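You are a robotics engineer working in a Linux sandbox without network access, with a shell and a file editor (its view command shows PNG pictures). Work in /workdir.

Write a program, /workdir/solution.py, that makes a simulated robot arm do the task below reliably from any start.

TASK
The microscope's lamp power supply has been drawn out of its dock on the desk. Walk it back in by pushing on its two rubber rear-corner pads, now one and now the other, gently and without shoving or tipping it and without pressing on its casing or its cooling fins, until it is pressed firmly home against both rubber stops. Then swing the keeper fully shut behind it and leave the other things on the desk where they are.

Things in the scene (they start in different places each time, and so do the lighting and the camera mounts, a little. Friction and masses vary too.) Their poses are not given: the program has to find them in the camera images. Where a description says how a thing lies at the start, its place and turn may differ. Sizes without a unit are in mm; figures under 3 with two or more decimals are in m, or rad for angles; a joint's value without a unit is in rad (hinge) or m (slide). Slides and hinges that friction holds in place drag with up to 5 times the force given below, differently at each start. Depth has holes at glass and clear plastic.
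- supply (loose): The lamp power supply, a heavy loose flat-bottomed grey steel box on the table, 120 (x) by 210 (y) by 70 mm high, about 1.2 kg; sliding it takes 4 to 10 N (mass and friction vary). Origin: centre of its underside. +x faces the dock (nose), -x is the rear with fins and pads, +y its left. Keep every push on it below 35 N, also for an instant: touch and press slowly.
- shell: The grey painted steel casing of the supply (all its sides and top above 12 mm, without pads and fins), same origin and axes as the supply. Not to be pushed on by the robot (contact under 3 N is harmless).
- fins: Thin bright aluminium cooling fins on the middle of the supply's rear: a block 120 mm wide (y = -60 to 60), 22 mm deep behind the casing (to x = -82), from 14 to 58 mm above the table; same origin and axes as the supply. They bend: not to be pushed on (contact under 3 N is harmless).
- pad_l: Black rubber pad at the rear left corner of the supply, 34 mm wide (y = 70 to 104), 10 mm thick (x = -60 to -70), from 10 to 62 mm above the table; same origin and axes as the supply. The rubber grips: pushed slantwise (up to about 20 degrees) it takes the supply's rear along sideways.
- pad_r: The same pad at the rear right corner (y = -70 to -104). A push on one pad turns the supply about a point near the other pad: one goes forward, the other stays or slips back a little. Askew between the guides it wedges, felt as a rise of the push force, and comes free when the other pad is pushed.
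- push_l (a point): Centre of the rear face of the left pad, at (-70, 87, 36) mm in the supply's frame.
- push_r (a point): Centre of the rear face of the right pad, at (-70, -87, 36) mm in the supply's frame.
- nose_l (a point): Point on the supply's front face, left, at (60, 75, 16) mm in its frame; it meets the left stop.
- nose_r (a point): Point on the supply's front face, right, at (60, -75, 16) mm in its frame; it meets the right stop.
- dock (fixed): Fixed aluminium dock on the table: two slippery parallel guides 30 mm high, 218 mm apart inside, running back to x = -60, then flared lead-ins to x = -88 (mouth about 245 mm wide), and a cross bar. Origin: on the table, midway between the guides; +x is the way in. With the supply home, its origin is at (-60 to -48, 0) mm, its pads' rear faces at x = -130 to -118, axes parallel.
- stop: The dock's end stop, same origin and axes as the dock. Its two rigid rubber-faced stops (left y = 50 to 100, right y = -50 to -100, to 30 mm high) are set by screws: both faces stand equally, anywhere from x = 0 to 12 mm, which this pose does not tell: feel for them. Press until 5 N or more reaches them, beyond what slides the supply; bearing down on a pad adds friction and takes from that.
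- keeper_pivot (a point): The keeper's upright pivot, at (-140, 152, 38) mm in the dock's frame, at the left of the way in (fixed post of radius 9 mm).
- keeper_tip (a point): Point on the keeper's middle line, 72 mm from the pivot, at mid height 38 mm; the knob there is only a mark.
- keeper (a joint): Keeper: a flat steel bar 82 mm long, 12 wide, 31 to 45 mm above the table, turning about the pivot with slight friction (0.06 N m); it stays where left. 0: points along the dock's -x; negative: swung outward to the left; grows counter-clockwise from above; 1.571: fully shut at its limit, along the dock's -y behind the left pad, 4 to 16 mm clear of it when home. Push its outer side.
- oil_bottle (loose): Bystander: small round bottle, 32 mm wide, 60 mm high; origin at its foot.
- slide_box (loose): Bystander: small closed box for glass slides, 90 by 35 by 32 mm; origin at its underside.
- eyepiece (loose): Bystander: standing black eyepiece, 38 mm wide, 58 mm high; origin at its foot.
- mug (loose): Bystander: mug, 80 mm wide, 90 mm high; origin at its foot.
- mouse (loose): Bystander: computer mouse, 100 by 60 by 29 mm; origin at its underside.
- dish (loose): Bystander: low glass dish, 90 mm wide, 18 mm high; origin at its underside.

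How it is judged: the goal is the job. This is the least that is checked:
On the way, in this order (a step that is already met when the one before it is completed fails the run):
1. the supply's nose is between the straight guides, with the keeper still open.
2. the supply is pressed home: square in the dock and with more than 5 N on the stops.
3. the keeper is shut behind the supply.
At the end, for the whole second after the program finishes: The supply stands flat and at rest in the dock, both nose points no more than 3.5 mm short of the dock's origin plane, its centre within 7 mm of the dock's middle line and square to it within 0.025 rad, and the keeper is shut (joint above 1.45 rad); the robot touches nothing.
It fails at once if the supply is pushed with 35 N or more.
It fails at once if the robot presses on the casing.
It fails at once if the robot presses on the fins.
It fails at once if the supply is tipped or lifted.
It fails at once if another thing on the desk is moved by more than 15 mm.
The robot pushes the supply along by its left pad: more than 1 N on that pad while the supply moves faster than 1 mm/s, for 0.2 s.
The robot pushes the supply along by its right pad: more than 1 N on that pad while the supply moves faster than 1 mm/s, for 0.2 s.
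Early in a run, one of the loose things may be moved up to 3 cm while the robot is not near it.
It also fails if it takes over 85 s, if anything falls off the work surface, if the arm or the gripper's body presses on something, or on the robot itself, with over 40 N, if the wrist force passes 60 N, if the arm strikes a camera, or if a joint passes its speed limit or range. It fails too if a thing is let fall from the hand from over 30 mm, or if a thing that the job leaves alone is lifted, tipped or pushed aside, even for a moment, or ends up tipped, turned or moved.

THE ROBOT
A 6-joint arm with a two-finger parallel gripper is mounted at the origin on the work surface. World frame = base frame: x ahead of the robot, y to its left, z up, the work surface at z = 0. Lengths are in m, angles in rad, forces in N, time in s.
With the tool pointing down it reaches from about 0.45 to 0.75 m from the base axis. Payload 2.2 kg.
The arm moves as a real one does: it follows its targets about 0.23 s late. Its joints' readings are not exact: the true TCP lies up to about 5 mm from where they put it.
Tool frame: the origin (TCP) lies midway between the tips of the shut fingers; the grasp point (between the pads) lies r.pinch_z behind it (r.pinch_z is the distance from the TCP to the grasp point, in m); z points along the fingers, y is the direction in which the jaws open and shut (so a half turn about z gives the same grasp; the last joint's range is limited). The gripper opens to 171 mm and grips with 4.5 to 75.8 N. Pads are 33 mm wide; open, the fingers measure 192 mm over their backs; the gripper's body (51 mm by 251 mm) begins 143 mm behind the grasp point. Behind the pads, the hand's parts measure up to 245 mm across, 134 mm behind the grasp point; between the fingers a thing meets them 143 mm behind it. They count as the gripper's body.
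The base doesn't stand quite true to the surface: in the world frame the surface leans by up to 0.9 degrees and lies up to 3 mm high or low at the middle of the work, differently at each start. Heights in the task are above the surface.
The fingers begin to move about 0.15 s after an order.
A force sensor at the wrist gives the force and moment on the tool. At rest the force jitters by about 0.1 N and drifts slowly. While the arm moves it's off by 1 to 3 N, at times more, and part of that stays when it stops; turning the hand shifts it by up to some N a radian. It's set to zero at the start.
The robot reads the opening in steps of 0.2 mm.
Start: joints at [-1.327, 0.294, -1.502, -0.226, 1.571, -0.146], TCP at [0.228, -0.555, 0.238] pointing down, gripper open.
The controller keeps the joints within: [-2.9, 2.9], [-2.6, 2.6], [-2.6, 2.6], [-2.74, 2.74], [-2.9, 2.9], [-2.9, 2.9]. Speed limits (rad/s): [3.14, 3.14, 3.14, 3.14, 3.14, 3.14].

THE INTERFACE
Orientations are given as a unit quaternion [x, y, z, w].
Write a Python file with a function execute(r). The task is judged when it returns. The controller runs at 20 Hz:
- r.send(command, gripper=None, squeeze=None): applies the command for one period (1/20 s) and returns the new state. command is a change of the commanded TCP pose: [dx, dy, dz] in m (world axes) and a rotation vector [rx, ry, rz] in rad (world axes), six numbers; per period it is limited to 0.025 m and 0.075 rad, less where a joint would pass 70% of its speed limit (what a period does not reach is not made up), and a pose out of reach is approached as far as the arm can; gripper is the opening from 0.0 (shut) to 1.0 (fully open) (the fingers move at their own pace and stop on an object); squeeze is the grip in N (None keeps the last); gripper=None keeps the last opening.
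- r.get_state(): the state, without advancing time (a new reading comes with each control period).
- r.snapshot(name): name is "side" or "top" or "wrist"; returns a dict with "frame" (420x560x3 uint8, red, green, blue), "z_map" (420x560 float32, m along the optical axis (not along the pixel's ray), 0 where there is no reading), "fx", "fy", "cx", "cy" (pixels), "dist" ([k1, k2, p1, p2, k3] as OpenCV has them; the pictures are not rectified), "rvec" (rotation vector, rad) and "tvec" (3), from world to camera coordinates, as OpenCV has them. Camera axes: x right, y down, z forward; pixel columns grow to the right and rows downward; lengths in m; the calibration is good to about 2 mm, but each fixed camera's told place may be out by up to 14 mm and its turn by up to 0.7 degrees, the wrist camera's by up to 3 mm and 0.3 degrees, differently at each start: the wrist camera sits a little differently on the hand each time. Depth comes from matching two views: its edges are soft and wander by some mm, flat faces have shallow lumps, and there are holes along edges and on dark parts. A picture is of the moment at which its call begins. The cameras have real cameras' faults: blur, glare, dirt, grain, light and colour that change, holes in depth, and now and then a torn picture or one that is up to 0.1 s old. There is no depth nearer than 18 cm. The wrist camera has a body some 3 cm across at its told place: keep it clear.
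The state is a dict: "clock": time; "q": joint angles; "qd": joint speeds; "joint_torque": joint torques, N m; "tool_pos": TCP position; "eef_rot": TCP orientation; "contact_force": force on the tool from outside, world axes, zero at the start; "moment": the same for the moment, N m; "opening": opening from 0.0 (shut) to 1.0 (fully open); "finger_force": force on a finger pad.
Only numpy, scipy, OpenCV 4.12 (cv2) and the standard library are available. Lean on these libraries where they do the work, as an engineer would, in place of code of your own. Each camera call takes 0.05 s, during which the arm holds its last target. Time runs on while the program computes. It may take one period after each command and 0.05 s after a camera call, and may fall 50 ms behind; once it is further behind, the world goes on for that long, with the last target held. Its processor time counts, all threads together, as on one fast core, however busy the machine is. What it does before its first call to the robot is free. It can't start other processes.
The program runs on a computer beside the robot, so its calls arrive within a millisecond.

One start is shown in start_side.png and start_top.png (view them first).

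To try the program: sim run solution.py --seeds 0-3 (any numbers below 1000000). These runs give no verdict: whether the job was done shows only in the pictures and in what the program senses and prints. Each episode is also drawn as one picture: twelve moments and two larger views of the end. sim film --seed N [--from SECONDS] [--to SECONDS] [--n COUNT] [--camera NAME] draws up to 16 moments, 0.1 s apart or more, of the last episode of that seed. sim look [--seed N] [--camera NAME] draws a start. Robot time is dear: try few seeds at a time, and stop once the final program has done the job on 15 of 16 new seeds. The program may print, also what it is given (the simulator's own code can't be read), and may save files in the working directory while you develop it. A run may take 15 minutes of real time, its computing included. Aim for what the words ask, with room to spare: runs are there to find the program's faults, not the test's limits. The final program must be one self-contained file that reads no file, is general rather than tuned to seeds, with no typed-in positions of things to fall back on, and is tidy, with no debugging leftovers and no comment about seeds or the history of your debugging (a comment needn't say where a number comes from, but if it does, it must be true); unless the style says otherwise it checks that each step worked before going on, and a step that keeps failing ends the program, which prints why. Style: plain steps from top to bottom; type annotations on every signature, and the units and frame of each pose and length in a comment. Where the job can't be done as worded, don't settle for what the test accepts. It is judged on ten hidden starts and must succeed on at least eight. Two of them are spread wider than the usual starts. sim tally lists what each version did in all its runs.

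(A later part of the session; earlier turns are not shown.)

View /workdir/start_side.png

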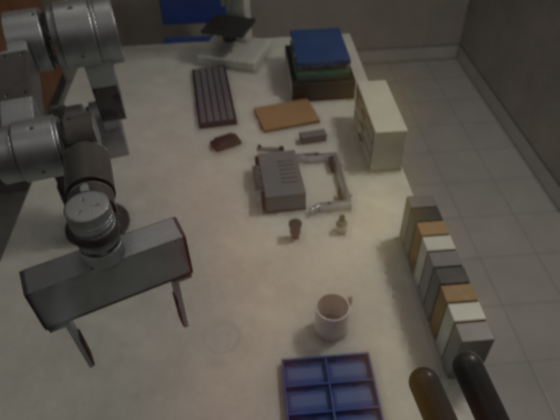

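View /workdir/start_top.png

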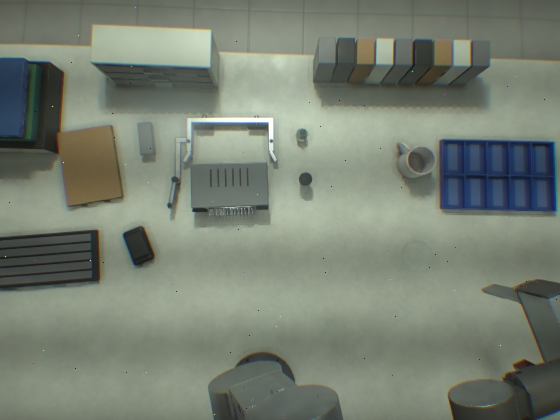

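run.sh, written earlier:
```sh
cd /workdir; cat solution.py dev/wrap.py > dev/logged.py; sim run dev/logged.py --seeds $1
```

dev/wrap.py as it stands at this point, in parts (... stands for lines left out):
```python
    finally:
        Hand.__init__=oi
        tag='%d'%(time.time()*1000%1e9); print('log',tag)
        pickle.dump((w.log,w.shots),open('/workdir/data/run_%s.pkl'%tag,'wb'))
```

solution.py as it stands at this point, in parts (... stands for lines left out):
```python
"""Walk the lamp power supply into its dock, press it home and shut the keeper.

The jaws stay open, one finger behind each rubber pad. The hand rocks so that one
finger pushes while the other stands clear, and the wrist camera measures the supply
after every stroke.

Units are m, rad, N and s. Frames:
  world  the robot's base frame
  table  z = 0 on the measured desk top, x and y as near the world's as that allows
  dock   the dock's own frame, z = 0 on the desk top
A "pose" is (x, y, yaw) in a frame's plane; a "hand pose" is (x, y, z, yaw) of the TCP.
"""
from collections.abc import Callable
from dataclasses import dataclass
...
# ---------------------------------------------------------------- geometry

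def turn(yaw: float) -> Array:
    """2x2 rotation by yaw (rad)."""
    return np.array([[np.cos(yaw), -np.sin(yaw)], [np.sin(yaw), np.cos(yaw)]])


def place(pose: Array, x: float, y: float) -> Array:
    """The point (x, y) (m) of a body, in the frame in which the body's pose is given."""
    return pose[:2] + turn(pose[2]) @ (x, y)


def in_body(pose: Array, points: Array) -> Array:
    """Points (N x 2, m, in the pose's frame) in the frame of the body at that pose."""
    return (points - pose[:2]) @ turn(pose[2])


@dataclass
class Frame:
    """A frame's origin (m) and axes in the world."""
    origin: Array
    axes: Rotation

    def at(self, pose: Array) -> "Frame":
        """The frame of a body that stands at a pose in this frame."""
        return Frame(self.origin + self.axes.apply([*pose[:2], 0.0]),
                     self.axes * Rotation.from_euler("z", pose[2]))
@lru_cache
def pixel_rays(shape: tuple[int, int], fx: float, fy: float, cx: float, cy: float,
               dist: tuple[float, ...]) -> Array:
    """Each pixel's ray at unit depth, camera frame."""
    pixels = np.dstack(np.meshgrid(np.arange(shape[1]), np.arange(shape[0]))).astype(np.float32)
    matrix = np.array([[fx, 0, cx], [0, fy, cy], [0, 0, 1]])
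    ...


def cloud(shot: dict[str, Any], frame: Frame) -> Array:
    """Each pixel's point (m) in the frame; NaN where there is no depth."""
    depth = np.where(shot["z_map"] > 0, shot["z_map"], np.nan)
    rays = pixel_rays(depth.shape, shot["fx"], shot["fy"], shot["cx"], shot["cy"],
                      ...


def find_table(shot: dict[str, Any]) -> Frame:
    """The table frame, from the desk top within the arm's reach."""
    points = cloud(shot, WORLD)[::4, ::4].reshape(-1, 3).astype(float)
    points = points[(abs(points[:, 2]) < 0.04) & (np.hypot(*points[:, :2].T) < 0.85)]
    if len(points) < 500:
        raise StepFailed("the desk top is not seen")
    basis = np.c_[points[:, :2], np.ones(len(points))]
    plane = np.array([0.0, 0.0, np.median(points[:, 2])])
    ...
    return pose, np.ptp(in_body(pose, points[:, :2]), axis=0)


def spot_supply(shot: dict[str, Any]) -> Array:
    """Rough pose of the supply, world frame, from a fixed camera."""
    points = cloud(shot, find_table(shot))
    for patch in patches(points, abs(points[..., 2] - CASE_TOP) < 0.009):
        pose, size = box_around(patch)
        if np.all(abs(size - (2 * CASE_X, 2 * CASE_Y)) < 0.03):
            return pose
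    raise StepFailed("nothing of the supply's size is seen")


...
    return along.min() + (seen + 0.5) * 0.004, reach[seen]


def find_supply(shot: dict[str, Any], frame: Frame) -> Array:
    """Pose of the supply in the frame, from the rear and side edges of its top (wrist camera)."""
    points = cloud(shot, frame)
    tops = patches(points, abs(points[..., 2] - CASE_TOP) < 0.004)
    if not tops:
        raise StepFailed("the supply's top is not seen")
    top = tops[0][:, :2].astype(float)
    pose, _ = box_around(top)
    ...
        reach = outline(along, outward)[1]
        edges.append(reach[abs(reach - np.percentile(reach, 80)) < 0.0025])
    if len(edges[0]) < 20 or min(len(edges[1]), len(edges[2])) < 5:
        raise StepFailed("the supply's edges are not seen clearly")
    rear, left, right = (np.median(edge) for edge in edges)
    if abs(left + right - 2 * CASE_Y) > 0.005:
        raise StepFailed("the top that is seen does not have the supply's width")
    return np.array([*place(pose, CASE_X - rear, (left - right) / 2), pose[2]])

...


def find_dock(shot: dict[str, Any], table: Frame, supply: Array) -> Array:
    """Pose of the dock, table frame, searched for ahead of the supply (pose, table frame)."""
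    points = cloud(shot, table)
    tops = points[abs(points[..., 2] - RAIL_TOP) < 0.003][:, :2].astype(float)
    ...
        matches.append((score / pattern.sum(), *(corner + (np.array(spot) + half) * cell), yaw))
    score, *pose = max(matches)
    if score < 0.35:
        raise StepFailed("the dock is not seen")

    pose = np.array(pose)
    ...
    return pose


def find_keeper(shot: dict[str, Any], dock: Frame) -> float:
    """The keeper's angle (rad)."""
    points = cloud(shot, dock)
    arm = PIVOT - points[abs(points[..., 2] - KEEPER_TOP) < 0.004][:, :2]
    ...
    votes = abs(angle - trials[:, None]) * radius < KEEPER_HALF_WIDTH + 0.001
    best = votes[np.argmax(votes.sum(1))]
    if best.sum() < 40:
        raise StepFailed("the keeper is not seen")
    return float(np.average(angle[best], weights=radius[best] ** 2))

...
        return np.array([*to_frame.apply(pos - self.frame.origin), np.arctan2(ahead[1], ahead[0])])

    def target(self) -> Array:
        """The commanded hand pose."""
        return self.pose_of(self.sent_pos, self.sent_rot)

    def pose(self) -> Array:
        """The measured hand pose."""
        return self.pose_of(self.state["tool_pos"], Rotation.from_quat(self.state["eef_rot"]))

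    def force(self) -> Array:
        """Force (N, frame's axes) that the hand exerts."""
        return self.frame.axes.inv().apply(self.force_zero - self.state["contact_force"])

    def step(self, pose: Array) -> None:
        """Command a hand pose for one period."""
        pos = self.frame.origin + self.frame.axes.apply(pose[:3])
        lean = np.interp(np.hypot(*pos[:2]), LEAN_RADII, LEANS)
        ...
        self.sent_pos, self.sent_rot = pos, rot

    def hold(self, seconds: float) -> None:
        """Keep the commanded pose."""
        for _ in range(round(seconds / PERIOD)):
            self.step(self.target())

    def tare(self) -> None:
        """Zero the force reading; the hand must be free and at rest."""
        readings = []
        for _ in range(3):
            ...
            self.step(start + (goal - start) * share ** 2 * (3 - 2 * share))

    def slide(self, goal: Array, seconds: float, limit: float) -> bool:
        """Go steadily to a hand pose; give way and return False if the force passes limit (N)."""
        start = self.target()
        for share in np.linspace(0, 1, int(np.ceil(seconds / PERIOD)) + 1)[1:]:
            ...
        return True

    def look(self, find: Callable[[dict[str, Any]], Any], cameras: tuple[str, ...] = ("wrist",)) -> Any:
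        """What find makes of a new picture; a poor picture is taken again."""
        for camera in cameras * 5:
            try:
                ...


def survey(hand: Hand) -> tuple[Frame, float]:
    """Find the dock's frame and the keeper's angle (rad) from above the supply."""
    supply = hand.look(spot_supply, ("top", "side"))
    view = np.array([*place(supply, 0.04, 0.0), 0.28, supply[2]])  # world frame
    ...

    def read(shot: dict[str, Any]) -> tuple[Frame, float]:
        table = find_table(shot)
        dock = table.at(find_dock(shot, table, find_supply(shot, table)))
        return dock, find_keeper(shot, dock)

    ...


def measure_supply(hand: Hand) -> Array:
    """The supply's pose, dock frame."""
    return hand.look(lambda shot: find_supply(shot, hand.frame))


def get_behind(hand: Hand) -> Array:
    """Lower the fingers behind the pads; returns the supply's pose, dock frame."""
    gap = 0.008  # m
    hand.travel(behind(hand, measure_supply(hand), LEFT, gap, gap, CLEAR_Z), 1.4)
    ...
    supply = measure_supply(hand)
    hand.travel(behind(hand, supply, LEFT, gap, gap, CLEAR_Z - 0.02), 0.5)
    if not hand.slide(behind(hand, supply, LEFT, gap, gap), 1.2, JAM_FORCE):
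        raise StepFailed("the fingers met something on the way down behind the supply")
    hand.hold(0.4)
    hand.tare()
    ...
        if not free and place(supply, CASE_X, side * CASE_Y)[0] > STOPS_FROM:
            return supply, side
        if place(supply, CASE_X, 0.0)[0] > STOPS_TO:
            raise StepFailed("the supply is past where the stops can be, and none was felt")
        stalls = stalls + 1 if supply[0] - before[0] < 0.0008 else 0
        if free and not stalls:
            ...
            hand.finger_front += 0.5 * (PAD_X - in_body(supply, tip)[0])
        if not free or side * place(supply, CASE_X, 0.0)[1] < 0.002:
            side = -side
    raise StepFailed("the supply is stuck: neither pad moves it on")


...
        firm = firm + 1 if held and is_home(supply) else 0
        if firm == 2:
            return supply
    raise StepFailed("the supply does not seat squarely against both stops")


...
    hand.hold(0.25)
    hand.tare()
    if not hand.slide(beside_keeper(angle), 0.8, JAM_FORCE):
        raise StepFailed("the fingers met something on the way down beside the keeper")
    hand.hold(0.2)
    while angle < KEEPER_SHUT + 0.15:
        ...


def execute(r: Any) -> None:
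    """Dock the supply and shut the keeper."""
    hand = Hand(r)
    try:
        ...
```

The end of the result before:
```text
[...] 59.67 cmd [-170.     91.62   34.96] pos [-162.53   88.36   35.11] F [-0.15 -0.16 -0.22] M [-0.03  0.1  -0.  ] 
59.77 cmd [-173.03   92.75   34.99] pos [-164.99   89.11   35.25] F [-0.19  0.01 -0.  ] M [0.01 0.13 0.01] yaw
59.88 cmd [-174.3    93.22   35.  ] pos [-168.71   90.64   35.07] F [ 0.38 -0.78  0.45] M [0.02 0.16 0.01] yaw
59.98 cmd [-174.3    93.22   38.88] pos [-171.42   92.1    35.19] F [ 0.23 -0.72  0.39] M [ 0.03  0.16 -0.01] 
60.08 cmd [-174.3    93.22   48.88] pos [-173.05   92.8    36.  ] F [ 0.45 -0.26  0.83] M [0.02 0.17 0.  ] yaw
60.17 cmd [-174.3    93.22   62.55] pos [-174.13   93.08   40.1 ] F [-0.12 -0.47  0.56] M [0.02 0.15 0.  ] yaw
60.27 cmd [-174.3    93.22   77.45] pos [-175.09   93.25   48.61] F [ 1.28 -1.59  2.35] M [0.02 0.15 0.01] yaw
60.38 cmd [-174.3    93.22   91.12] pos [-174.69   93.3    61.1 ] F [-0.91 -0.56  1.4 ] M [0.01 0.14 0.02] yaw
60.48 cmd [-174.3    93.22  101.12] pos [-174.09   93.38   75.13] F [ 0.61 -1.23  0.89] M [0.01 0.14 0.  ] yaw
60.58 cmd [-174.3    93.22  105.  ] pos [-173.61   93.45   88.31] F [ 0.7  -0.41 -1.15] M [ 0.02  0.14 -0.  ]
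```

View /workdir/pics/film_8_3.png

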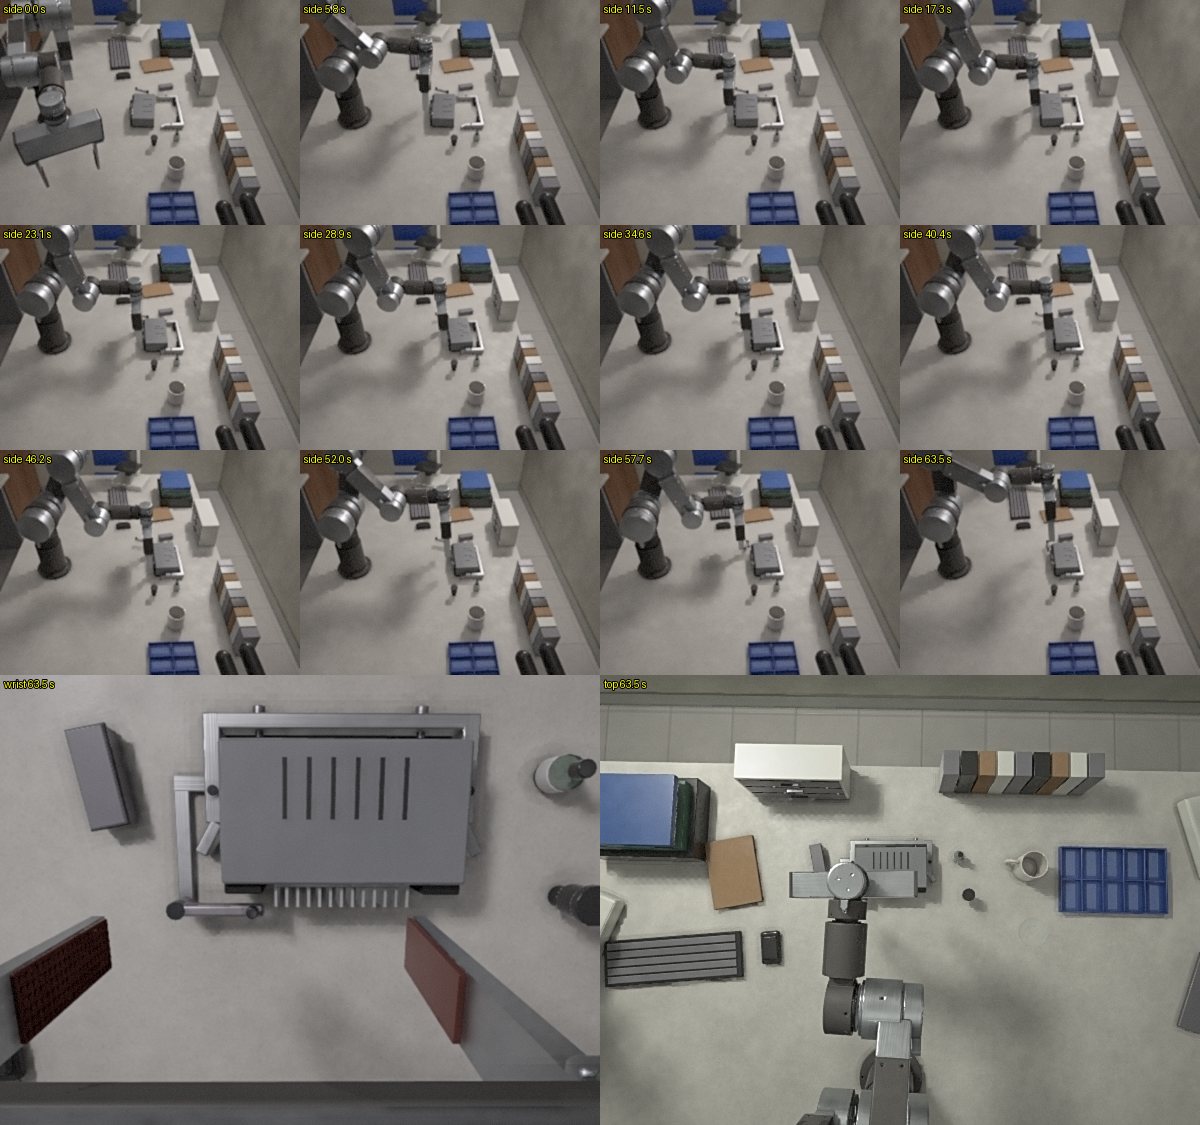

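```bash
cd /workdir; cat > dev/fric_tail.py <<'E'

def execute(r):
    hand = Hand(r)
    hand.frame, keeper = survey(hand)
    supply = get_behind(hand)
    print((supply*1e3).round(1))
    def run(goal,T,name):
        start=hand.target();F=[]
        for u in np.linspace(0,1,int(T*20)+1)[1:]:
            hand.step(start+(goal-start)*u);F.append(hand.force())
            if np.linalg.norm(F[-1])>20: break
        hand.hold(.3);print(name,np.mean(F[-8:],0).round(2),'max',np.abs(F).max(0).round(1))
        return measure_supply(hand)
    side = LEFT if place(supply, CASE_X, 0.0)[1] > 0 else RIGHT
    for dz in(-.003,.003):
        hand.travel(behind(hand,supply,side,.001,.005),.4)
        g=after_stroke(supply,side,.009,0)
        supply=run(behind(hand,g,side,0,.005,PUSH_Z+dz),1.2,f'one {dz}');side=-side
    for dz in(-.003,.003):
        hand.travel(behind(hand,supply,side,.001,.001),.4)
        supply=run(behind(hand,supply,side,-.009,-.009,PUSH_Z+dz),1.2,f'both {dz}')
E
cat solution.py dev/fric_tail.py > dev/fric.py; sim run dev/fric.py --seeds 2-4
```

```text
seed 2: ran (16.81 s, 0.06 s of it while the program computed)
  peaks (forces smoothed over 0.04 s; joint_speed as a share of its limit): {'wrist_N': 4.59, 'joint_speed': 0.3}
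  printed:
    [-160.8    5.1 -124.8]
    one -0.003 [ 2.4   0.81 -1.34] max [2.8 1.1 1.7]
    one 0.003 [ 1.54 -0.38  1.43] max [2.  1.5 2. ]
    both -0.003 [ 3.27 -0.16 -2.98] max [3.6 0.7 3.3]
    both 0.003 [ 2.6  -0.1   2.33] max [2.9 0.7 2.5]
seed 3: ran (16.87 s, 0.07 s of it while the program computed)
  peaks (forces smoothed over 0.04 s; joint_speed as a share of its limit): {'wrist_N': 3.84, 'joint_speed': 0.28}
  printed:
    [-169.8   -1.1  -98. ]
    one -0.003 [ 1.89  0.56 -1.63] max [2.3 1.1 2. ]
    one 0.003 [ 1.17 -0.68  1.34] max [1.9 1.3 1.6]
    both -0.003 [ 2.61 -0.6  -2.45] max [3.  0.8 2.7]
    both 0.003 [ 1.94 -0.19  1.94] max [2.2 0.6 2.3]
seed 4: ran (16.82 s, 0.07 s of it while the program computed)
  peaks (forces smoothed over 0.04 s; joint_speed as a share of its limit): {'wrist_N': 4.89, 'joint_speed': 0.28}
  printed:
    [-158.9   -1.7  -93.5]
    one -0.003 [ 1.96  0.8  -2.43] max [3.1 1.4 2.9]
    one 0.003 [ 1.33 -0.53  1.37] max [1.8 1.8 2. ]
    both -0.003 [ 3.41 -0.27 -3.57] max [3.9 1.3 3.9]
    both 0.003 [ 2.11 -0.01  2.46] max [2.4 0.5 2.7]
seed 2 drawn, picture: /workdir/pics/film_11_2.png
seed 3 drawn, picture: /workdir/pics/film_11_3.png
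seed 4 drawn, picture: /workdir/pics/film_11_4.png
3 run
```

```bash
cd /workdir; cat > dev/elbow.py <<'E'
import pickle,glob,numpy as np
from scipy.spatial.transform import Rotation as Rot
X=[];Y=[]
for f in sorted(glob.glob('data/run_*')):
    log,shots=pickle.load(open(f,'rb'))
    print(f,min(l[0]['q'][2] for l in log),len(shots),max(l[0]['finger_force'] for l in log))
    for l in log:
        s=l[0];p=s['tool_pos'];r=np.hypot(*p[:2])
        if s['q'][2]<-2.35:
            z=Rot.from_quat(s['eef_rot']).apply([0,0,1]);X.append([1,r-.4,p[2]-.027,z[:2]@p[:2]/r]);Y.append(s['q'][2])
c=np.linalg.lstsq(np.array(X),Y,rcond=None)[0];print(c,np.std(np.array(X)@c-Y))
E
python3 dev/elbow.py
```

```text
data/run_218018947.pkl -2.5194820017392177 33 9.50530208451255
data/run_218224392.pkl -2.4052519088410245 27 9.465062931794819
data/run_218382772.pkl -2.494443304589584 25 11.424620976758888
data/run_218490191.pkl -2.5457032761719383 27 10.040327036277006
[-2.57489414  3.54941976  1.05044607 -1.11432914] 0.0038200565805043382
```

```bash
cd /workdir; cat > solution.py <<'E'
"""Walk the lamp power supply into its dock, press it home and shut the keeper.

The jaws stay open, one finger behind each rubber pad. The hand rocks, so that one
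finger pushes while the other stands clear, and the wrist camera measures the supply
after every stroke.

Units are m, rad, N and s. Frames:
  world  the robot's base frame
  table  z = 0 on the measured desk top, x and y as near the world's as that allows
  dock   the dock's own frame, z = 0 on the desk top
A "pose" is (x, y, yaw) in a frame's plane; a "hand pose" is (x, y, z, yaw) of the TCP.
"""
from collections.abc import Callable
from dataclasses import dataclass
from functools import lru_cache
from typing import Any

import cv2
import numpy as np
from scipy.optimize import least_squares
from scipy.spatial.transform import Rotation
from scipy.stats import theilslopes

Array = np.ndarray
Shot = dict[str, Any]
LEFT, RIGHT = 1, -1  # a pad's side: the sign of its y
PERIOD = 0.05  # s

# Supply: m, supply frame.
CASE_X, CASE_Y, CASE_TOP = 0.060, 0.105, 0.070  # half depth, half width, height
PAD_X, PAD_Y, PAD_TOP = -0.070, 0.087, 0.062  # middle and top of the left pad's rear face

# Dock and keeper: m, dock frame.
RAIL_TOP, RAIL_HALF_WIDTH = 0.030, 0.007
RAIL_LINE = np.array([[-0.083, 0.128], [-0.059, 0.116], [0.030, 0.116],  # middle line of lead-ins,
                      [0.030, -0.116], [-0.059, -0.116], [-0.083, -0.128]])  # guides and cross bar
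GUIDES_START = -0.060  # x where the straight guides begin
STOPS_FROM, STOPS_TO = -0.004, 0.017  # x range of the stops' faces, widened for measuring error
PIVOT = np.array([-0.140, 0.152])
KEEPER_HALF_WIDTH, KEEPER_TOP = 0.006, 0.045
KEEPER_RADIUS = 0.064  # from the pivot to where the fingers push
KEEPER_SHUT = np.pi / 2  # rad

# Hand: m, tool frame.
FINGER_HALF_WIDTH, FINGER_THICKNESS = 0.0155, 0.0105
FULL_OPENING, WALK_OPENING = 0.171, 0.162
FINGER_Y = (WALK_OPENING + FINGER_THICKNESS) / 2  # middle of a finger while walking
# The fingertips lead, so that they push low on the pads, but trail near the base, where the
# elbow would reach its limit: the lean (rad) at three distances (m) from the base axis.
LEAN_RADII, LEANS = (0.35, 0.41, 0.46), (-0.17, 0.0, 0.055)
ARM_COMPLIANCE = 1e-3 * np.array([[0.42, 0.00, 0.32],  # m/N at a fingertip, dock axes
                                  [0.00, 0.10, 0.00],
                                  [0.32, 0.00, 0.33]])

# Pushing.
PUSH_Z, KEEPER_Z, CLEAR_Z = 0.027, 0.035, 0.105  # m, fingertips above the desk
READY_GAP, IDLE_GAP, CLEAR_GAP = 0.001, 0.005, 0.009  # m from a finger to its pad
STROKE_DIP = 0.0005  # m that a stroke sinks, so that it does not drag the pad upward
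MAX_SLANT = 0.26  # rad between a stroke and the supply's x axis
TURN_PER_LENGTH = 0.88 / (2 * PAD_Y)  # rad/m; the supply turns about a point beyond the idle pad
WALK_SPEED, FEEL_SPEED, SWEEP_SPEED = 0.014, 0.006, 0.045  # m/s
TOUCH_FORCE, JAM_FORCE, PRESS_FORCE = 11.0, 15.0, 21.0  # N
PRESS_RATE, PRESS_TIME = 1.5, 0.3  # 1/s at which force errors are removed; s to hold the force


class StepFailed(Exception):
    """A step did not work."""


# ---------------------------------------------------------------- geometry

def turn(yaw: float) -> Array:
    """2x2 rotation by yaw (rad)."""
    return np.array([[np.cos(yaw), -np.sin(yaw)], [np.sin(yaw), np.cos(yaw)]])


def place(pose: Array, x: float, y: float) -> Array:
    """The point (x, y) (m) of a body, in the frame in which the body's pose is given."""
    return pose[:2] + turn(pose[2]) @ (x, y)


def in_body(pose: Array, points: Array) -> Array:
    """Points (N x 2, m, in the pose's frame) in the frame of the body at that pose."""
    return (points - pose[:2]) @ turn(pose[2])


@dataclass
class Frame:
    """A frame's origin (m) and axes in the world."""
    origin: Array
    axes: Rotation

    def to_world(self, x: float, y: float, z: float = 0.0) -> Array:
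        """A point (m) of this frame in the world frame."""
        return self.origin + self.axes.apply([x, y, z])

    def at(self, pose: Array) -> "Frame":
        """The frame of a body that stands at a pose in this frame."""
        return Frame(self.to_world(*pose[:2]), self.axes * Rotation.from_euler("z", pose[2]))


WORLD = Frame(np.zeros(3), Rotation.identity())


# ---------------------------------------------------------------- seeing

@lru_cache
def pixel_rays(shape: tuple[int, int], fx: float, fy: float, cx: float, cy: float,
               dist: tuple[float, ...]) -> Array:
    """Each pixel's ray at unit depth, camera frame."""
    pixels = np.dstack(np.meshgrid(np.arange(shape[1]), np.arange(shape[0]))).astype(np.float32)
    matrix = np.array([[fx, 0, cx], [0, fy, cy], [0, 0, 1]])
    rays = cv2.undistortPoints(pixels.reshape(-1, 1, 2), matrix, np.array(dist))
    return np.dstack([rays.reshape(*shape, 2), np.ones(shape, np.float32)])


def cloud(shot: Shot, frame: Frame) -> Array:
    """Each pixel's point (m) in the frame; NaN where there is no depth."""
    depth = np.where(shot["z_map"] > 0, shot["z_map"], np.nan)
    rays = pixel_rays(depth.shape, shot["fx"], shot["fy"], shot["cx"], shot["cy"],
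                      tuple(shot["dist"]))
    to_camera = Rotation.from_rotvec(shot["rvec"])
    axes = (to_camera * frame.axes).inv().as_matrix()
    origin = to_camera.apply(frame.origin) + shot["tvec"]
    return cv2.transform(rays * depth[..., None], np.c_[axes, -axes @ origin])


def find_table(shot: Shot) -> Frame:
    """The table frame, from the desk top within the arm's reach."""
    points = cloud(shot, WORLD)[::4, ::4].reshape(-1, 3).astype(float)
    points = points[(abs(points[:, 2]) < 0.04) & (np.hypot(*points[:, :2].T) < 0.85)]  # m
    if len(points) < 500:
        raise StepFailed("the desk top is not seen")
    basis = np.c_[points[:, :2], np.ones(len(points))]
    plane = np.array([0.0, 0.0, np.median(points[:, 2])])
    for band in (0.012, 0.008, 0.005, 0.003, 0.003):  # m about the plane
        near = abs(basis @ plane - points[:, 2]) < band
        plane = np.linalg.lstsq(basis[near], points[near, 2], rcond=None)[0]
    return Frame(np.array([0.0, 0.0, plane[2]]), Rotation.from_rotvec([plane[1], -plane[0], 0.0]))


def level_patches(points: Array, height: float, band: float) -> list[Array]:
    """Points (N x 2, m) of each sizeable patch within band (m) of height (m), largest first."""
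    mask = (abs(points[..., 2] - height) < band).astype(np.uint8)
    mask &= cv2.medianBlur(mask, 3)
    count, labels, stats, _ = cv2.connectedComponentsWithStats(mask, connectivity=4)
    large = [k for k in range(1, count) if stats[k, cv2.CC_STAT_AREA] > 400]
    return sorted((points[labels == k][:, :2].astype(float) for k in large), key=len, reverse=True)


def box_around(points: Array) -> Array:
    """Pose of the tightest box around points (N x 2, m), its yaw within 45 degrees."""
    centre, _, degrees = cv2.minAreaRect(points.astype(np.float32))
    return np.array([*centre, (np.radians(degrees) + np.pi / 4) % (np.pi / 2) - np.pi / 4])


def spot_supply(shot: Shot) -> Array:
    """Rough pose of the supply, world frame, from a fixed camera."""
    for patch in level_patches(cloud(shot, find_table(shot)), CASE_TOP, 0.009):
        pose = box_around(patch)
        size = np.ptp(in_body(pose, patch), axis=0)  # m
        if np.all(abs(size - (2 * CASE_X, 2 * CASE_Y)) < 0.03):
            return pose
    raise StepFailed("nothing of the supply's size is seen")


def outline(along: Array, outward: Array) -> tuple[Array, Array]:
    """The outermost point in each narrow strip along an edge, as (along, outward) in m."""
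    width = 0.004  # m
    strip = ((along - along.min()) / width).astype(int)
    reach = np.full(strip.max() + 1, -np.inf)
    np.maximum.at(reach, strip, outward)
    seen = np.flatnonzero(np.isfinite(reach))
    return along.min() + (seen + 0.5) * width, reach[seen]


def find_supply(shot: Shot, frame: Frame) -> Array:
    """Pose of the supply in the frame, from the rear and side edges of its top (wrist camera)."""
    patches = level_patches(cloud(shot, frame), CASE_TOP, 0.004)
    if not patches:
        raise StepFailed("the supply's top is not seen")
    top = patches[0]
    pose = box_around(top)

    x, y = in_body(pose, top).T
    along, reach = outline(y, -x)
    on_edge = reach > np.percentile(reach, 75) - 0.008  # m; leaves out hidden stretches
    pose[2] += np.arctan(theilslopes(reach[on_edge], along[on_edge]).slope)

    x, y = in_body(pose, top).T
    edges = []
    for along, outward, least in ((y, -x, 20), (x, y, 5), (x, -y, 5)):
        reach = outline(along, outward)[1]
        reach = reach[abs(reach - np.percentile(reach, 80)) < 0.0025]  # m
        if len(reach) < least:
            raise StepFailed("the supply's edges are not seen clearly")
        edges.append(np.median(reach))
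    rear, left, right = edges  # m from the box's centre
    if abs(left + right - 2 * CASE_Y) > 0.005:
        raise StepFailed("the top that is seen does not have the supply's width")
    return np.array([*place(pose, CASE_X - rear, (left - right) / 2), pose[2]])


def rail_distance(points: Array) -> Array:
    """Distance (m) of points (N x 2, m, dock frame) from the middle line of the dock's rails."""
    start, span = RAIL_LINE[:-1], np.diff(RAIL_LINE, axis=0)
    offset = points[:, None] - start
    share = np.clip((offset * span).sum(2) / (span ** 2).sum(1), 0, 1)
    return np.linalg.norm(offset - share[..., None] * span, axis=2).min(1)


def find_dock(shot: Shot, table: Frame, supply: Array) -> Array:
    """Pose of the dock, table frame, searched for ahead of the supply (pose, table frame)."""
    points = cloud(shot, table)
    tops = points[abs(points[..., 2] - RAIL_TOP) < 0.003][:, :2].astype(float)

    # Match the rails' shape against a map of everything that is as high as they are.
    cell, size, half = 0.002, 260, 80  # m per cell; cells across the map and half the pattern
    corner = place(supply, 0.16, 0.0) - cell * size / 2  # m, table frame
    cells = np.round((tops - corner) / cell).astype(int)
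    cells = cells[np.all((cells >= 0) & (cells < size), axis=1)]
    seen = np.zeros((size, size), np.float32)
    seen[cells[:, 1], cells[:, 0]] = 1
    matches = []
    for yaw in supply[2] + np.arange(-0.52, 0.53, 0.04):
        pattern = np.zeros((2 * half, 2 * half), np.float32)
        line = np.round(RAIL_LINE @ turn(yaw).T / cell + half).astype(np.int32)
        cv2.polylines(pattern, [line], False, 1.0, 6)
        _, score, _, spot = cv2.minMaxLoc(cv2.matchTemplate(seen, pattern, cv2.TM_CCORR))
        matches.append((score / pattern.sum(), *(corner + (np.array(spot) + half) * cell), yaw))
    score, *pose = max(matches)
    if score < 0.35:
        raise StepFailed("the dock is not seen")

    # Refine. Only points near or past a rail's edge count, so that holes in depth matter little.
    def overhang(trial: Array, rails: Array) -> Array:
        """How far (m) points (table frame) lie outside the rails' core at a trial pose."""
        return np.maximum(rail_distance(in_body(trial, rails)) - (RAIL_HALF_WIDTH - 0.002), 0)

    pose = np.array(pose)
    for band in (0.007, 0.004):  # m
        pose = least_squares(overhang, pose, args=(tops[overhang(pose, tops) < band],),
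                             loss="soft_l1", f_scale=0.002, gtol=1e-12).x
    return pose


def find_keeper(shot: Shot, dock: Frame) -> float:
    """The keeper's angle (rad)."""
    points = cloud(shot, dock)
    arm = PIVOT - points[abs(points[..., 2] - KEEPER_TOP) < 0.004][:, :2]
    radius, angle = np.hypot(*arm.T), np.arctan2(arm[:, 1], arm[:, 0])
    on_bar = (radius > 0.015) & (radius < 0.064)  # m; between the post and the knob
    radius, angle = radius[on_bar], angle[on_bar]
    trials = np.arange(-1.5, KEEPER_SHUT + 0.1, 0.02)
    votes = abs(angle - trials[:, None]) * radius < KEEPER_HALF_WIDTH + 0.001
    best = votes[np.argmax(votes.sum(1))]
    if best.sum() < 40:
        raise StepFailed("the keeper is not seen")
    return float(np.average(angle[best], weights=radius[best] ** 2))


# ---------------------------------------------------------------- moving

class Hand:
    """The robot's hand, driven through hand poses in its current frame."""

    def __init__(self, robot: Any) -> None:
        """Start in the world frame, where the robot stands."""
        self.robot = robot
        self.frame = WORLD
        self.opening = WALK_OPENING  # m
        self.tip_front = FINGER_HALF_WIDTH  # m ahead of the TCP, as the wrist camera has it
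        self.force_zero = np.zeros(3)  # N, world axes
        self.state = robot.get_state()
        self.sync()

    def sync(self) -> None:
        """Take the free, resting hand's position (m) and turn, world frame, as those commanded."""
        self.sent_pos = np.array(self.state["tool_pos"])
        self.sent_rot = Rotation.from_quat(self.state["eef_rot"])

    def pose_of(self, pos: Array, rot: Rotation) -> Array:
        """A TCP position (m) and orientation, world frame, as a hand pose."""
        to_frame = self.frame.axes.inv()
        ahead = (to_frame * rot).apply([1.0, 0.0, 0.0])
        return np.array([*to_frame.apply(pos - self.frame.origin), np.arctan2(ahead[1], ahead[0])])

    def target(self) -> Array:
        """The commanded hand pose."""
        return self.pose_of(self.sent_pos, self.sent_rot)

    def pose(self) -> Array:
        """The measured hand pose."""
        return self.pose_of(self.state["tool_pos"], Rotation.from_quat(self.state["eef_rot"]))

    def force(self) -> Array:
        """Force (N, frame's axes) that the hand exerts."""
        return self.frame.axes.inv().apply(self.force_zero - self.state["contact_force"])

    def lean(self, spot: Array) -> float:
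        """The fingers' lean (rad) with the TCP over a spot (x, y in m, current frame)."""
        return float(np.interp(np.hypot(*self.frame.to_world(*spot)[:2]), LEAN_RADII, LEANS))

    def front(self, spot: Array) -> float:
        """How far (m) ahead of the TCP over a spot (m, current frame) a finger meets its pad."""
        return self.tip_front + max(-self.lean(spot), 0.0) * (PAD_TOP - PUSH_Z)

    def step(self, pose: Array) -> None:
        """Command a hand pose for one period."""
        pos = self.frame.to_world(*pose[:3])
        rot = self.frame.axes * Rotation.from_euler("ZYX", [pose[3], -self.lean(pose[:2]), np.pi])
        change = np.r_[pos - self.sent_pos, (rot * self.sent_rot.inv()).as_rotvec()]
        self.state = self.robot.send(change, gripper=self.opening / FULL_OPENING)
        self.sent_pos, self.sent_rot = pos, rot

    def hold(self, seconds: float) -> None:
        """Keep the commanded pose."""
        for _ in range(round(seconds / PERIOD)):
            self.step(self.target())

    def tare(self) -> None:
        """Zero the force reading; the hand must be free and at rest."""
        readings = []
        for _ in range(3):
            self.hold(PERIOD)
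            readings.append(self.state["contact_force"])
        self.force_zero = np.mean(readings, axis=0)

    def travel(self, goal: Array, seconds: float) -> None:
        """Ease to a hand pose, taking longer than seconds if the way is long."""
        start = self.target()
        seconds = max(seconds, np.linalg.norm((goal - start)[:3]) / 0.27)  # m/s on average
        for share in np.linspace(0, 1, round(seconds / PERIOD) + 1)[1:]:
            self.step(start + (goal - start) * share ** 2 * (3 - 2 * share))

    def slide(self, goal: Array, seconds: float, limit: float) -> bool:
        """Go steadily to a hand pose; give way and return False if the force passes limit (N)."""
        start = self.target()
        for share in np.linspace(0, 1, max(round(seconds / PERIOD), 1) + 1)[1:]:
            self.step(start + (goal - start) * share)
            if np.linalg.norm(self.force()) > limit:
                self.step(self.pose())
                self.hold(0.2)
                return False
        return True

    def look(self, find: Callable[[Shot], Any], cameras: tuple[str, ...] = ("wrist",)) -> Any:
        """What find makes of a new picture; a poor picture is taken again."""
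        for camera in cameras * 6:
            try:
                return find(self.robot.snapshot(camera))
            except StepFailed as failure:
                reason = str(failure)
        raise StepFailed(reason)


# ---------------------------------------------------------------- planning

def behind(hand: Hand, supply: Array, side: int, gap: float, idle_gap: float,
           z: float = PUSH_Z) -> Array:
    """Hand pose (dock frame) at height z (m), one finger gap (m) behind its pad, one idle_gap."""
    tips = PAD_X - (gap + idle_gap) / 2  # m, supply frame
    centre = place(supply, tips - hand.front(place(supply, tips - FINGER_HALF_WIDTH, 0.0)), 0.0)
    return np.array([*centre, z, supply[2] - side * (idle_gap - gap) / (2 * FINGER_Y)])


def clear_of(hand: Hand, supply: Array, z: float) -> Array:
    """Hand pose (dock frame) at height z (m) with both fingers well behind their pads."""
    return behind(hand, supply, LEFT, CLEAR_GAP, CLEAR_GAP, z)


def beside_keeper(angle: float, z: float = KEEPER_Z) -> Array:
    """Hand pose (dock frame) at height z (m), the shut fingers on the keeper at angle (rad)."""
    stand_off = (KEEPER_HALF_WIDTH + FINGER_HALF_WIDTH * abs(np.sin(angle))
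                 + FINGER_THICKNESS * abs(np.cos(angle)))  # m
    return np.array([*place(np.array([*PIVOT, angle]), -KEEPER_RADIUS, stand_off), z, 0.0])


def plan_stroke(supply: Array, side: int) -> tuple[Array, float]:
    """The supply's pose (dock frame) after the next stroke on a pad, and that stroke's length (m).

    The stroke's slant brings the rear to the dock's middle line. Its length swings the nose
    across that line by no more than the guides leave room for.
    """
    rear, nose = place(supply, PAD_X, 0.0), place(supply, CASE_X, 0.0)
    heading = side * 0.1 - rear[1] / 0.025  # rad, dock frame; leaning outward lessens the swing
    slant = np.clip(heading - supply[2], -MAX_SLANT, MAX_SLANT)
    swing = np.interp(nose[0] - GUIDES_START, [-0.03, -0.01], [0.0045, 0.0027])  # m
    swing_per_length = (CASE_X - PAD_X) * TURN_PER_LENGTH - side * np.sin(slant + supply[2])
    length = np.clip((side * nose[1] + swing) / max(swing_per_length, 0.2), 0.004, 0.018)

    pad = place(supply, PAD_X + length * np.cos(slant), side * PAD_Y + length * np.sin(slant))
    yaw = supply[2] - side * length * np.cos(slant) * TURN_PER_LENGTH
    return np.array([*(pad - turn(yaw) @ (PAD_X, side * PAD_Y)), yaw]), float(length)


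def reaches_stop(supply: Array, side: int) -> bool:
    """Whether that corner of the supply (pose, dock frame) is far enough in to meet a stop."""
    return place(supply, CASE_X, side * CASE_Y)[0] > STOPS_FROM


def is_home(supply: Array) -> bool:
    """Whether the supply (pose, dock frame) is square, centred and as far in as the stops."""
    return abs(supply[2]) < 0.016 and abs(supply[1]) < 0.006 and supply[0] + CASE_X > STOPS_FROM


# ---------------------------------------------------------------- steps

def survey(hand: Hand) -> tuple[Frame, float]:
    """Find the dock's frame and the keeper's angle (rad) from above the supply."""
    supply = hand.look(spot_supply, ("top", "side"))
    hand.travel(np.array([*place(supply, 0.04, 0.0), 0.28, supply[2]]), 2.0)  # m, world frame
    hand.hold(0.6)
    hand.sync()
    table = hand.look(find_table)

    def read(shot: Shot) -> Array:
        """The dock's pose (table frame) followed by the keeper's angle (rad)."""
        dock = find_dock(shot, table, find_supply(shot, table))
        return np.r_[dock, find_keeper(shot, table.at(dock))]

    reading = np.median([hand.look(read) for _ in range(3)], axis=0)
    return table.at(reading[:3]), reading[3]


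def measure_supply(hand: Hand) -> Array:
    """The supply's pose, dock frame."""
    return hand.look(lambda shot: find_supply(shot, hand.frame))


def get_behind(hand: Hand) -> Array:
    """Lower the fingers behind the pads; returns the supply's pose, dock frame."""
    hand.travel(clear_of(hand, measure_supply(hand), CLEAR_Z), 1.4)
    hand.hold(0.4)
    hand.tare()
    supply = measure_supply(hand)
    hand.travel(clear_of(hand, supply, CASE_TOP + 0.015), 0.5)
    if not hand.slide(clear_of(hand, supply, PUSH_Z), 1.2, TOUCH_FORCE):
        raise StepFailed("the fingers met something on the way down behind the supply")
    hand.hold(0.4)
    hand.tare()
    return measure_supply(hand)


def stroke(hand: Hand, supply: Array, side: int) -> bool:
    """Push one pad of the supply (pose, dock frame) a step on; False if it was blocked."""
    goal, length = plan_stroke(supply, side)
    off_line = abs(place(supply, CASE_X, 0.0)[1]) > 0.008  # m; the nose may meet a lead-in
    speed = FEEL_SPEED if off_line or reaches_stop(goal, side) else WALK_SPEED
    end = behind(hand, goal, side, 0.0, IDLE_GAP, PUSH_Z - STROKE_DIP)
    hand.travel(behind(hand, supply, side, READY_GAP, IDLE_GAP), 0.3)
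    return (hand.slide(end, (length + READY_GAP) / speed, JAM_FORCE)
            and hand.slide(end, 0.35, JAM_FORCE))


def walk_in(hand: Hand, supply: Array) -> tuple[Array, int]:
    """Stroke the pads in turn until a stop is felt; returns the pose (dock frame) and that side."""
    side = LEFT if place(supply, CASE_X, 0.0)[1] > 0 else RIGHT
    stalls = 0
    while stalls < 4:
        free = stroke(hand, supply, side)
        before, supply = supply, measure_supply(hand)
        nose = place(supply, CASE_X, 0.0)
        if not free and reaches_stop(supply, side):
            return supply, side
        if nose[0] > STOPS_TO:
            raise StepFailed("the supply is past where the stops can be, and none was felt")

        stalls = stalls + 1 if supply[0] - before[0] < 0.0008 else 0  # m gained
        if free and not stalls:
            # The finger rests on its pad, so any gap that is seen between them is an error.
            x, y, _, yaw = hand.pose()
            tip = place(np.array([x, y, yaw]), hand.front(np.array([x, y])), side * FINGER_Y)
            hand.tip_front += 0.5 * (PAD_X - in_body(supply, tip)[0])
        if not free or side * nose[1] < 0.002:  # m; otherwise the nose has further to swing
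            side = -side
    raise StepFailed("the supply is stuck: neither pad moves it on")


def press(hand: Hand, supply: Array, side: int) -> bool:
    """Push one pad of the supply (pose, dock frame) home, press and let go; True if it held."""
    depth = 0.012  # m that the pad may yet have to go
    hand.travel(behind(hand, supply, side, 2 * READY_GAP, IDLE_GAP), 0.3)
    hand.hold(0.25)
    hand.tare()
    if hand.slide(behind(hand, supply, side, -depth, IDLE_GAP), depth / FEEL_SPEED, TOUCH_FORCE):
        hand.hold(0.3)
        return False

    # The wrist yields, so a plain push bears down about as hard as it goes forward.
    # Steer all three force components instead, until the push is level.
    start, shift = hand.target(), np.zeros(3)  # shift: m, dock frame, of the finger's target
    held = 0.0  # s
    for _ in range(round(5.0 / PERIOD)):
        error = np.array([PRESS_FORCE, 0.0, 0.0]) - hand.force()
        held = held + PERIOD if np.all(abs(error) < (2.0, 3.0, 2.5)) else 0.0
        if held > PRESS_TIME or np.linalg.norm(hand.force()) > PRESS_FORCE + 5.0:
            break
        velocity = PRESS_RATE * ARM_COMPLIANCE @ error
        shift += velocity / max(1.0, abs(velocity).max() / (1.5 * FEEL_SPEED)) * PERIOD
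        twist = 0.2 * shift[0]  # m of the shift made by turning, which keeps the idle finger clear
        hand.step(start + (shift[0] - twist, shift[1], shift[2], -side * twist / FINGER_Y))

    # Unbend the arm the way it was bent, so that the finger does not lift the pad.
    hand.travel(start, 0.6)
    hand.travel(start - (0.003, 0.0, 0.0, 0.0), 0.2)
    hand.hold(0.3)
    return held > PRESS_TIME


def press_home(hand: Hand, supply: Array, side: int) -> Array:
    """Press the pads in turn, side last pushed, until both held; returns the pose (dock frame)."""
    firm = 0
    for _ in range(5):
        side = -side
        held = press(hand, supply, side)
        supply = measure_supply(hand)
        firm = firm + 1 if held and is_home(supply) else 0
        if firm == 2:
            return supply
    raise StepFailed("the supply does not seat squarely against both stops")


def withdraw(hand: Hand, supply: Array) -> None:
    """Back away from the supply (pose, dock frame) and rise above it."""
    hand.travel(clear_of(hand, supply, PUSH_Z), 0.5)
    hand.hold(0.1)
    hand.travel(clear_of(hand, supply, CLEAR_Z), 0.8)


def sweep_keeper(hand: Hand, angle: float) -> None:
    """Sweep the keeper from angle (rad) until it resists, with shut fingers, and rise clear."""
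    margin = 0.2  # rad by which the fingers stay off the keeper when going down or up
    angle -= margin
    hand.opening = 0.0
    hand.travel(beside_keeper(angle, CLEAR_Z), 1.2)
    hand.travel(beside_keeper(angle, KEEPER_TOP + 0.015), 0.6)
    hand.hold(0.25)
    hand.tare()
    if not hand.slide(beside_keeper(angle), 0.8, TOUCH_FORCE):
        raise StepFailed("the fingers met something on the way down beside the keeper")
    hand.hold(0.2)
    while angle < KEEPER_SHUT + 0.15:
        speed = np.interp(KEEPER_SHUT - angle, [0.08, 0.3], [0.7 * FEEL_SPEED, SWEEP_SPEED])
        angle += speed / KEEPER_RADIUS * PERIOD
        if not hand.slide(beside_keeper(angle), PERIOD, TOUCH_FORCE):
            break
    hand.travel(beside_keeper(angle - margin), 0.5)
    hand.travel(beside_keeper(angle - margin, CLEAR_Z), 0.7)


def shut_keeper(hand: Hand, angle: float) -> float:
    """Shut the keeper from angle (rad) and check it from above; returns the angle seen."""
    for _ in range(3):
        sweep_keeper(hand, angle)
        hand.opening = FULL_OPENING
        hand.travel(np.array([PIVOT[0], 0.05, 0.19, 0.0]), 1.0)  # m, dock frame
        hand.hold(0.5)
        angle = hand.look(lambda shot: find_keeper(shot, hand.frame))
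        if angle > KEEPER_SHUT - 0.07:
            return angle
    raise StepFailed(f"the keeper stays at {angle:.2f} rad")


def execute(r: Any) -> None:
    """Dock the supply and shut the keeper."""
    hand = Hand(r)
    try:
        hand.frame, keeper = survey(hand)  # from here on the hand works in the dock frame
        supply = get_behind(hand)
        supply, side = walk_in(hand, supply)
        supply = press_home(hand, supply, side)
        withdraw(hand, supply)
        keeper = shut_keeper(hand, keeper)
        supply = measure_supply(hand)
        if not is_home(supply):
            raise StepFailed("the supply is no longer home")
    except StepFailed as failure:
        hand.travel(hand.target() - (CLEAR_GAP, 0.0, 0.0, 0.0), 0.5)
        print(f"Stopped: {failure}.")
        return
    print(f"Done: nose at x = {1e3 * (supply[0] + CASE_X):.1f} mm, centre at y = "
          f"{1e3 * supply[1]:.1f} mm, askew by {supply[2]:.3f} rad; keeper at {keeper:.2f} rad.")
E
cat > dev/wrap.py <<'E'

_execute = execute
def execute(r):
    import pickle, time
    G=globals(); HANDS=[]
    class W:
        def __init__(s): s.log=[]; s.shots=[]; s.pinch_z=r.pinch_z; s.F=[]
        def get_state(s): return r.get_state()
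        def send(s,c,gripper=None,squeeze=None):
            st=r.send(c,gripper=gripper,squeeze=squeeze); h=HANDS[0]
            s.F.append(h.frame.axes.inv().apply(h.force_zero-st['contact_force']))
            s.log.append((st,np.array(c),h.sent_pos+c[:3],h.force_zero.copy(),h.frame.origin,h.frame.axes.as_quat())); return st
        def snapshot(s,n):
            t=r.get_state(); x=r.snapshot(n); s.shots.append((n,t,x)); return x
    w=W(); old={k:G[k] for k in('stroke','press','sweep_keeper','find_supply','find_keeper','find_dock','spot_supply')}; oi=Hand.__init__
    def init(s,rb): HANDS.append(s); oi(s,rb)
    Hand.__init__=init
    def act(name):
        def f(hand,a,*b):
            n=len(w.F); res=old[name](hand,a,*b); F=np.array(w.F[n:])
            txt='%5.1f %s %s %s'%(hand.state['clock'],name[:6],b,res)
            if name!='sweep_keeper': txt+=' from %s nose %.1f rear %.1f front %.1f'%((a*1e3).round(1),place(a,CASE_X,0)[1]*1e3,place(a,PAD_X,0)[1]*1e3,hand.tip_front*1e3)
            else: txt+=' from %.2f'%a
            if VERBOSE or name!='stroke' or not res or len(w.shots)<13 or np.linalg.norm(F,axis=1).max()>7: print(txt,'F',F[-12:-5].mean(0).round(1),'peak %.1f up %.1f'%(np.linalg.norm(F,axis=1).max(),F[:,2].max()))
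            return res
        return f
    def see(name):
        def f(*a):
            try: return old[name](*a)
            except StepFailed as e: print('  retry',len(w.shots)-1,name,e); raise
        return f
    for k in old: G[k]=act(k) if k in('stroke','press','sweep_keeper') else see(k)
    try: _execute(w)
    finally:
        Hand.__init__=oi; G.update(old)
        tag='%d'%(time.time()*1000%1e9); print('log',tag,'dock',HANDS[0].frame.origin.round(3),HANDS[0].frame.axes.as_rotvec().round(3),'q3 %.3f'%min(l[0]['q'][2] for l in w.log))
        pickle.dump((w.log,w.shots),open('/workdir/data/run_%s.pkl'%tag,'wb'))
VERBOSE=False
E
awk 'length>100' solution.py; bash dev/run.sh 4-7
```

```text
seed 4: ran (59.48 s, 0.18 s of it while the program computed)
  peaks (forces smoothed over 0.04 s; joint_speed as a share of its limit): {'wrist_N': 22.34, 'joint_speed': 0.28}
  printed:
      9.7 stroke (-1,) True from [-158.8   -1.3  -93.8] nose -6.9 rear 5.2 front 15.5 F [ 1.7  0.4 -2.5] peak 3.6 up 0.3
     11.5 stroke (1,) True from [-148.7    2.4   24.2] nose 3.9 rear 0.7 front 16.9 F [ 1.5 -1.1 -0.2] peak 3.1 up 1.7
     13.5 stroke (-1,) True from [-140.9   -2.4  -52.4] nose -5.5 rear 1.3 front 17.0 F [ 1.5  0.7 -2.2] peak 3.3 up 0.1
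     15.4 stroke (1,) True from [-130.8    2.6   49.7] nose 5.6 rear -0.9 front 17.6 F [ 1.4 -0.8  0.6] peak 2.9 up 1.3
     17.1 stroke (-1,) True from [-122.3   -1.8  -36.3] nose -4.0 rear 0.8 front 17.6 F [ 1.4  1.3 -1.8] peak 3.2 up 0.2
     35.9 stroke (-1,) False from [-60.5  -1.4 -29.1] nose -3.1 rear 0.7 front 17.6 F [ 7.1 -0.8 -5.2] peak 22.4 up 0.9
     41.0 press (1,) True from [-56.9   0.8   4.8] nose 1.1 rear 0.4 front 17.6 F [ 8.3  1.6 -4.7] peak 22.1 up 1.4
     45.8 press (-1,) True from [-56.4   0.7  -2.8] nose 0.5 rear 0.9 front 17.6 F [ 8.  -0.3 -4.1] peak 22.1 up 1.3
     56.6 sweep_ () None from -0.34 F [ 0.2 -0.3  1.4] peak 17.2 up 3.1
    Done: nose at x = 3.9 mm, centre at y = 0.4 mm, askew by -0.003 rad; keeper at 1.61 rad.
    log 218888577 dock [ 0.729 -0.074 -0.003] [-0.005  0.015 -0.128] q3 -2.330
seed 5: ran (61.53 s, 0.33 s of it while the program computed)
  peaks (forces smoothed over 0.04 s; joint_speed as a share of its limit): {'wrist_N': 22.05, 'joint_speed': 0.28}
  printed:
     12.0 stroke (-1,) True from [-171.2   -1.8 -129.5] nose -9.6 rear 7.2 front 15.5 F [ 2.2  0.4 -0.9] peak 2.7 up 1.5
     13.2 stroke (1,) True from [-1.601e+02  1.000e-01 -1.420e+01] nose -0.8 rear 1.1 front 17.2 F [ 1.7 -0.5  0.3] peak 2.5 up 1.2
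     15.2 stroke (-1,) True from [-155.6   -3.   -56.2] nose -6.3 rear 1.0 front 18.2 F [ 2.1  1.4 -1.6] peak 3.4 up 0.4
     17.2 stroke (1,) True from [-145.8    1.9   45.9] nose 4.6 rear -1.3 front 18.5 F [ 1.9 -0.2 -0.1] peak 3.1 up 1.3
     19.2 stroke (-1,) True from [-136.4   -2.7  -51.2] nose -5.8 rear 0.9 front 18.8 F [ 2.   1.3 -0.3] peak 2.9 up 1.4
     38.9 stroke (1,) False from [-63.3   2.2  29. ] nose 3.9 rear 0.2 front 18.9 F [ 6.3  1.4 -4.9] peak 23.1 up 1.3
     43.4 press (-1,) True from [-60.1   0.6  -6.6] nose 0.2 rear 1.1 front 18.9 F [ 9.1  0.1 -4.4] peak 20.4 up 1.5
     48.4 press (1,) True from [-59.9   0.8  -1.9] nose 0.7 rear 0.9 front 18.9 F [ 6.6  0.4 -2.1] peak 20.0 up 3.5
     58.5 sweep_ () None from -0.28 F [0.3 0.4 0.7] peak 17.1 up 1.8
    Done: nose at x = 0.3 mm, centre at y = 0.8 mm, askew by -0.007 rad; keeper at 1.59 rad.
    log 218888265 dock [ 0.686  0.106 -0.004] [ 0.008  0.005 -0.067] q3 -2.457
seed 6: ran (58.52 s, 0.22 s of it while the program computed)
  peaks (forces smoothed over 0.04 s; joint_speed as a share of its limit): {'wrist_N': 20.15, 'joint_speed': 0.27}
  printed:
      9.0 stroke (1,) True from [-151.1    3.2  -48.8] nose 0.3 rear 6.6 front 15.5 F [ 1.6 -1.2  0.4] peak 2.6 up 1.4
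     11.1 stroke (-1,) True from [-147.3    0.5  -83.9] nose -4.6 rear 6.3 front 16.2 F [ 2.   0.7 -1.2] peak 2.8 up 1.7
     12.8 stroke (1,) True from [-138.2    3.3   24.1] nose 4.7 rear 1.6 front 16.7 F [ 1.8 -1.  -0.9] peak 2.8 up 1.0
     14.5 stroke (-1,) True from [-131.    -0.9  -45.9] nose -3.7 rear 2.3 front 16.8 F [ 2.3  1.  -1.2] peak 3.1 up 1.2
     16.2 stroke (1,) True from [-123.7    2.3   31. ] nose 4.2 rear 0.2 front 16.8 F [ 1.9 -1.  -0.8] peak 2.8 up 0.6
     34.7 stroke (1,) False from [-61.4   1.7  34.5] nose 3.8 rear -0.7 front 16.8 F [ 6.3  0.5 -4.6] peak 16.8 up 1.8
     39.8 press (-1,) True from [-55.9  -1.1 -23.7] nose -2.5 rear 0.6 front 16.8 F [ 8.8  0.8 -4.2] peak 20.3 up 2.1
     44.7 press (1,) True from [-53.7   0.2   0.1] nose 0.2 rear 0.1 front 16.8 F [ 5.   0.7 -0.4] peak 20.1 up 3.3
     55.6 sweep_ () None from -0.31 F [0.  0.4 1. ] peak 16.6 up 2.7
    Done: nose at x = 6.6 mm, centre at y = 0.2 mm, askew by -0.001 rad; keeper at 1.61 rad.
    log 218889250 dock [0.646 0.035 0.002] [ 0.001  0.017 -0.036] q3 -2.514
seed 7: ran (64.61 s, 0.21 s of it while the program computed)
  peaks (forces smoothed over 0.04 s; joint_speed as a share of its limit): {'wrist_N': 21.29, 'joint_speed': 0.28}
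  printed:
     11.9 stroke (1,) True from [-165.5    8.8   90.4] nose 14.2 rear 2.4 front 15.5 F [ 1.  -0.7 -0.8] peak 1.9 up 1.1
     13.4 stroke (1,) True from [-154.6    2.3    0. ] nose 2.3 rear 2.3 front 15.7 F [ 1.  -0.8 -0.5] peak 1.8 up 1.6
     15.5 stroke (-1,) True from [-149.3   -0.4  -57.8] nose -3.8 rear 3.7 front 15.7 F [ 1.   0.7 -0.7] peak 2.5 up 0.8
     17.5 stroke (1,) True from [-139.7    3.4   44.5] nose 6.0 rear 0.3 front 16.2 F [ 0.8 -0.6 -0.7] peak 1.9 up 1.7
     19.2 stroke (-1,) True from [-130.7   -1.3  -45.2] nose -4.0 rear 1.9 front 16.2 F [ 1.2  0.7 -0.3] peak 2.2 up 1.2
     41.1 stroke (-1,) False from [-56.6  -1.2 -28.9] nose -3.0 rear 0.8 front 16.2 F [ 5.6  0.1 -4.7] peak 21.4 up 0.9
     46.1 press (1,) True from [-53.8   0.1   3.8] nose 0.4 rear -0.1 front 16.2 F [ 6.   0.5 -1.9] peak 20.0 up 3.0
     50.6 press (-1,) True from [-53.4   0.2  -3.3] nose -0.0 rear 0.4 front 16.2 F [ 7.9 -0.1 -4.6] peak 20.4 up 1.5
     61.7 sweep_ () None from -0.36 F [0.2 0.2 1.2] peak 16.6 up 3.1
    Done: nose at x = 6.5 mm, centre at y = -0.4 mm, askew by 0.001 rad; keeper at 1.59 rad.
    log 218890511 dock [0.681 0.071 0.001] [ 0.007  0.001 -0.083] q3 -2.490
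seed 4 drawn, picture: /workdir/pics/film_15_4.png
seed 5 drawn, picture: /workdir/pics/film_15_5.png
seed 6 drawn, picture: /workdir/pics/film_15_6.png
seed 7 drawn, picture: /workdir/pics/film_15_7.png
4 run
```

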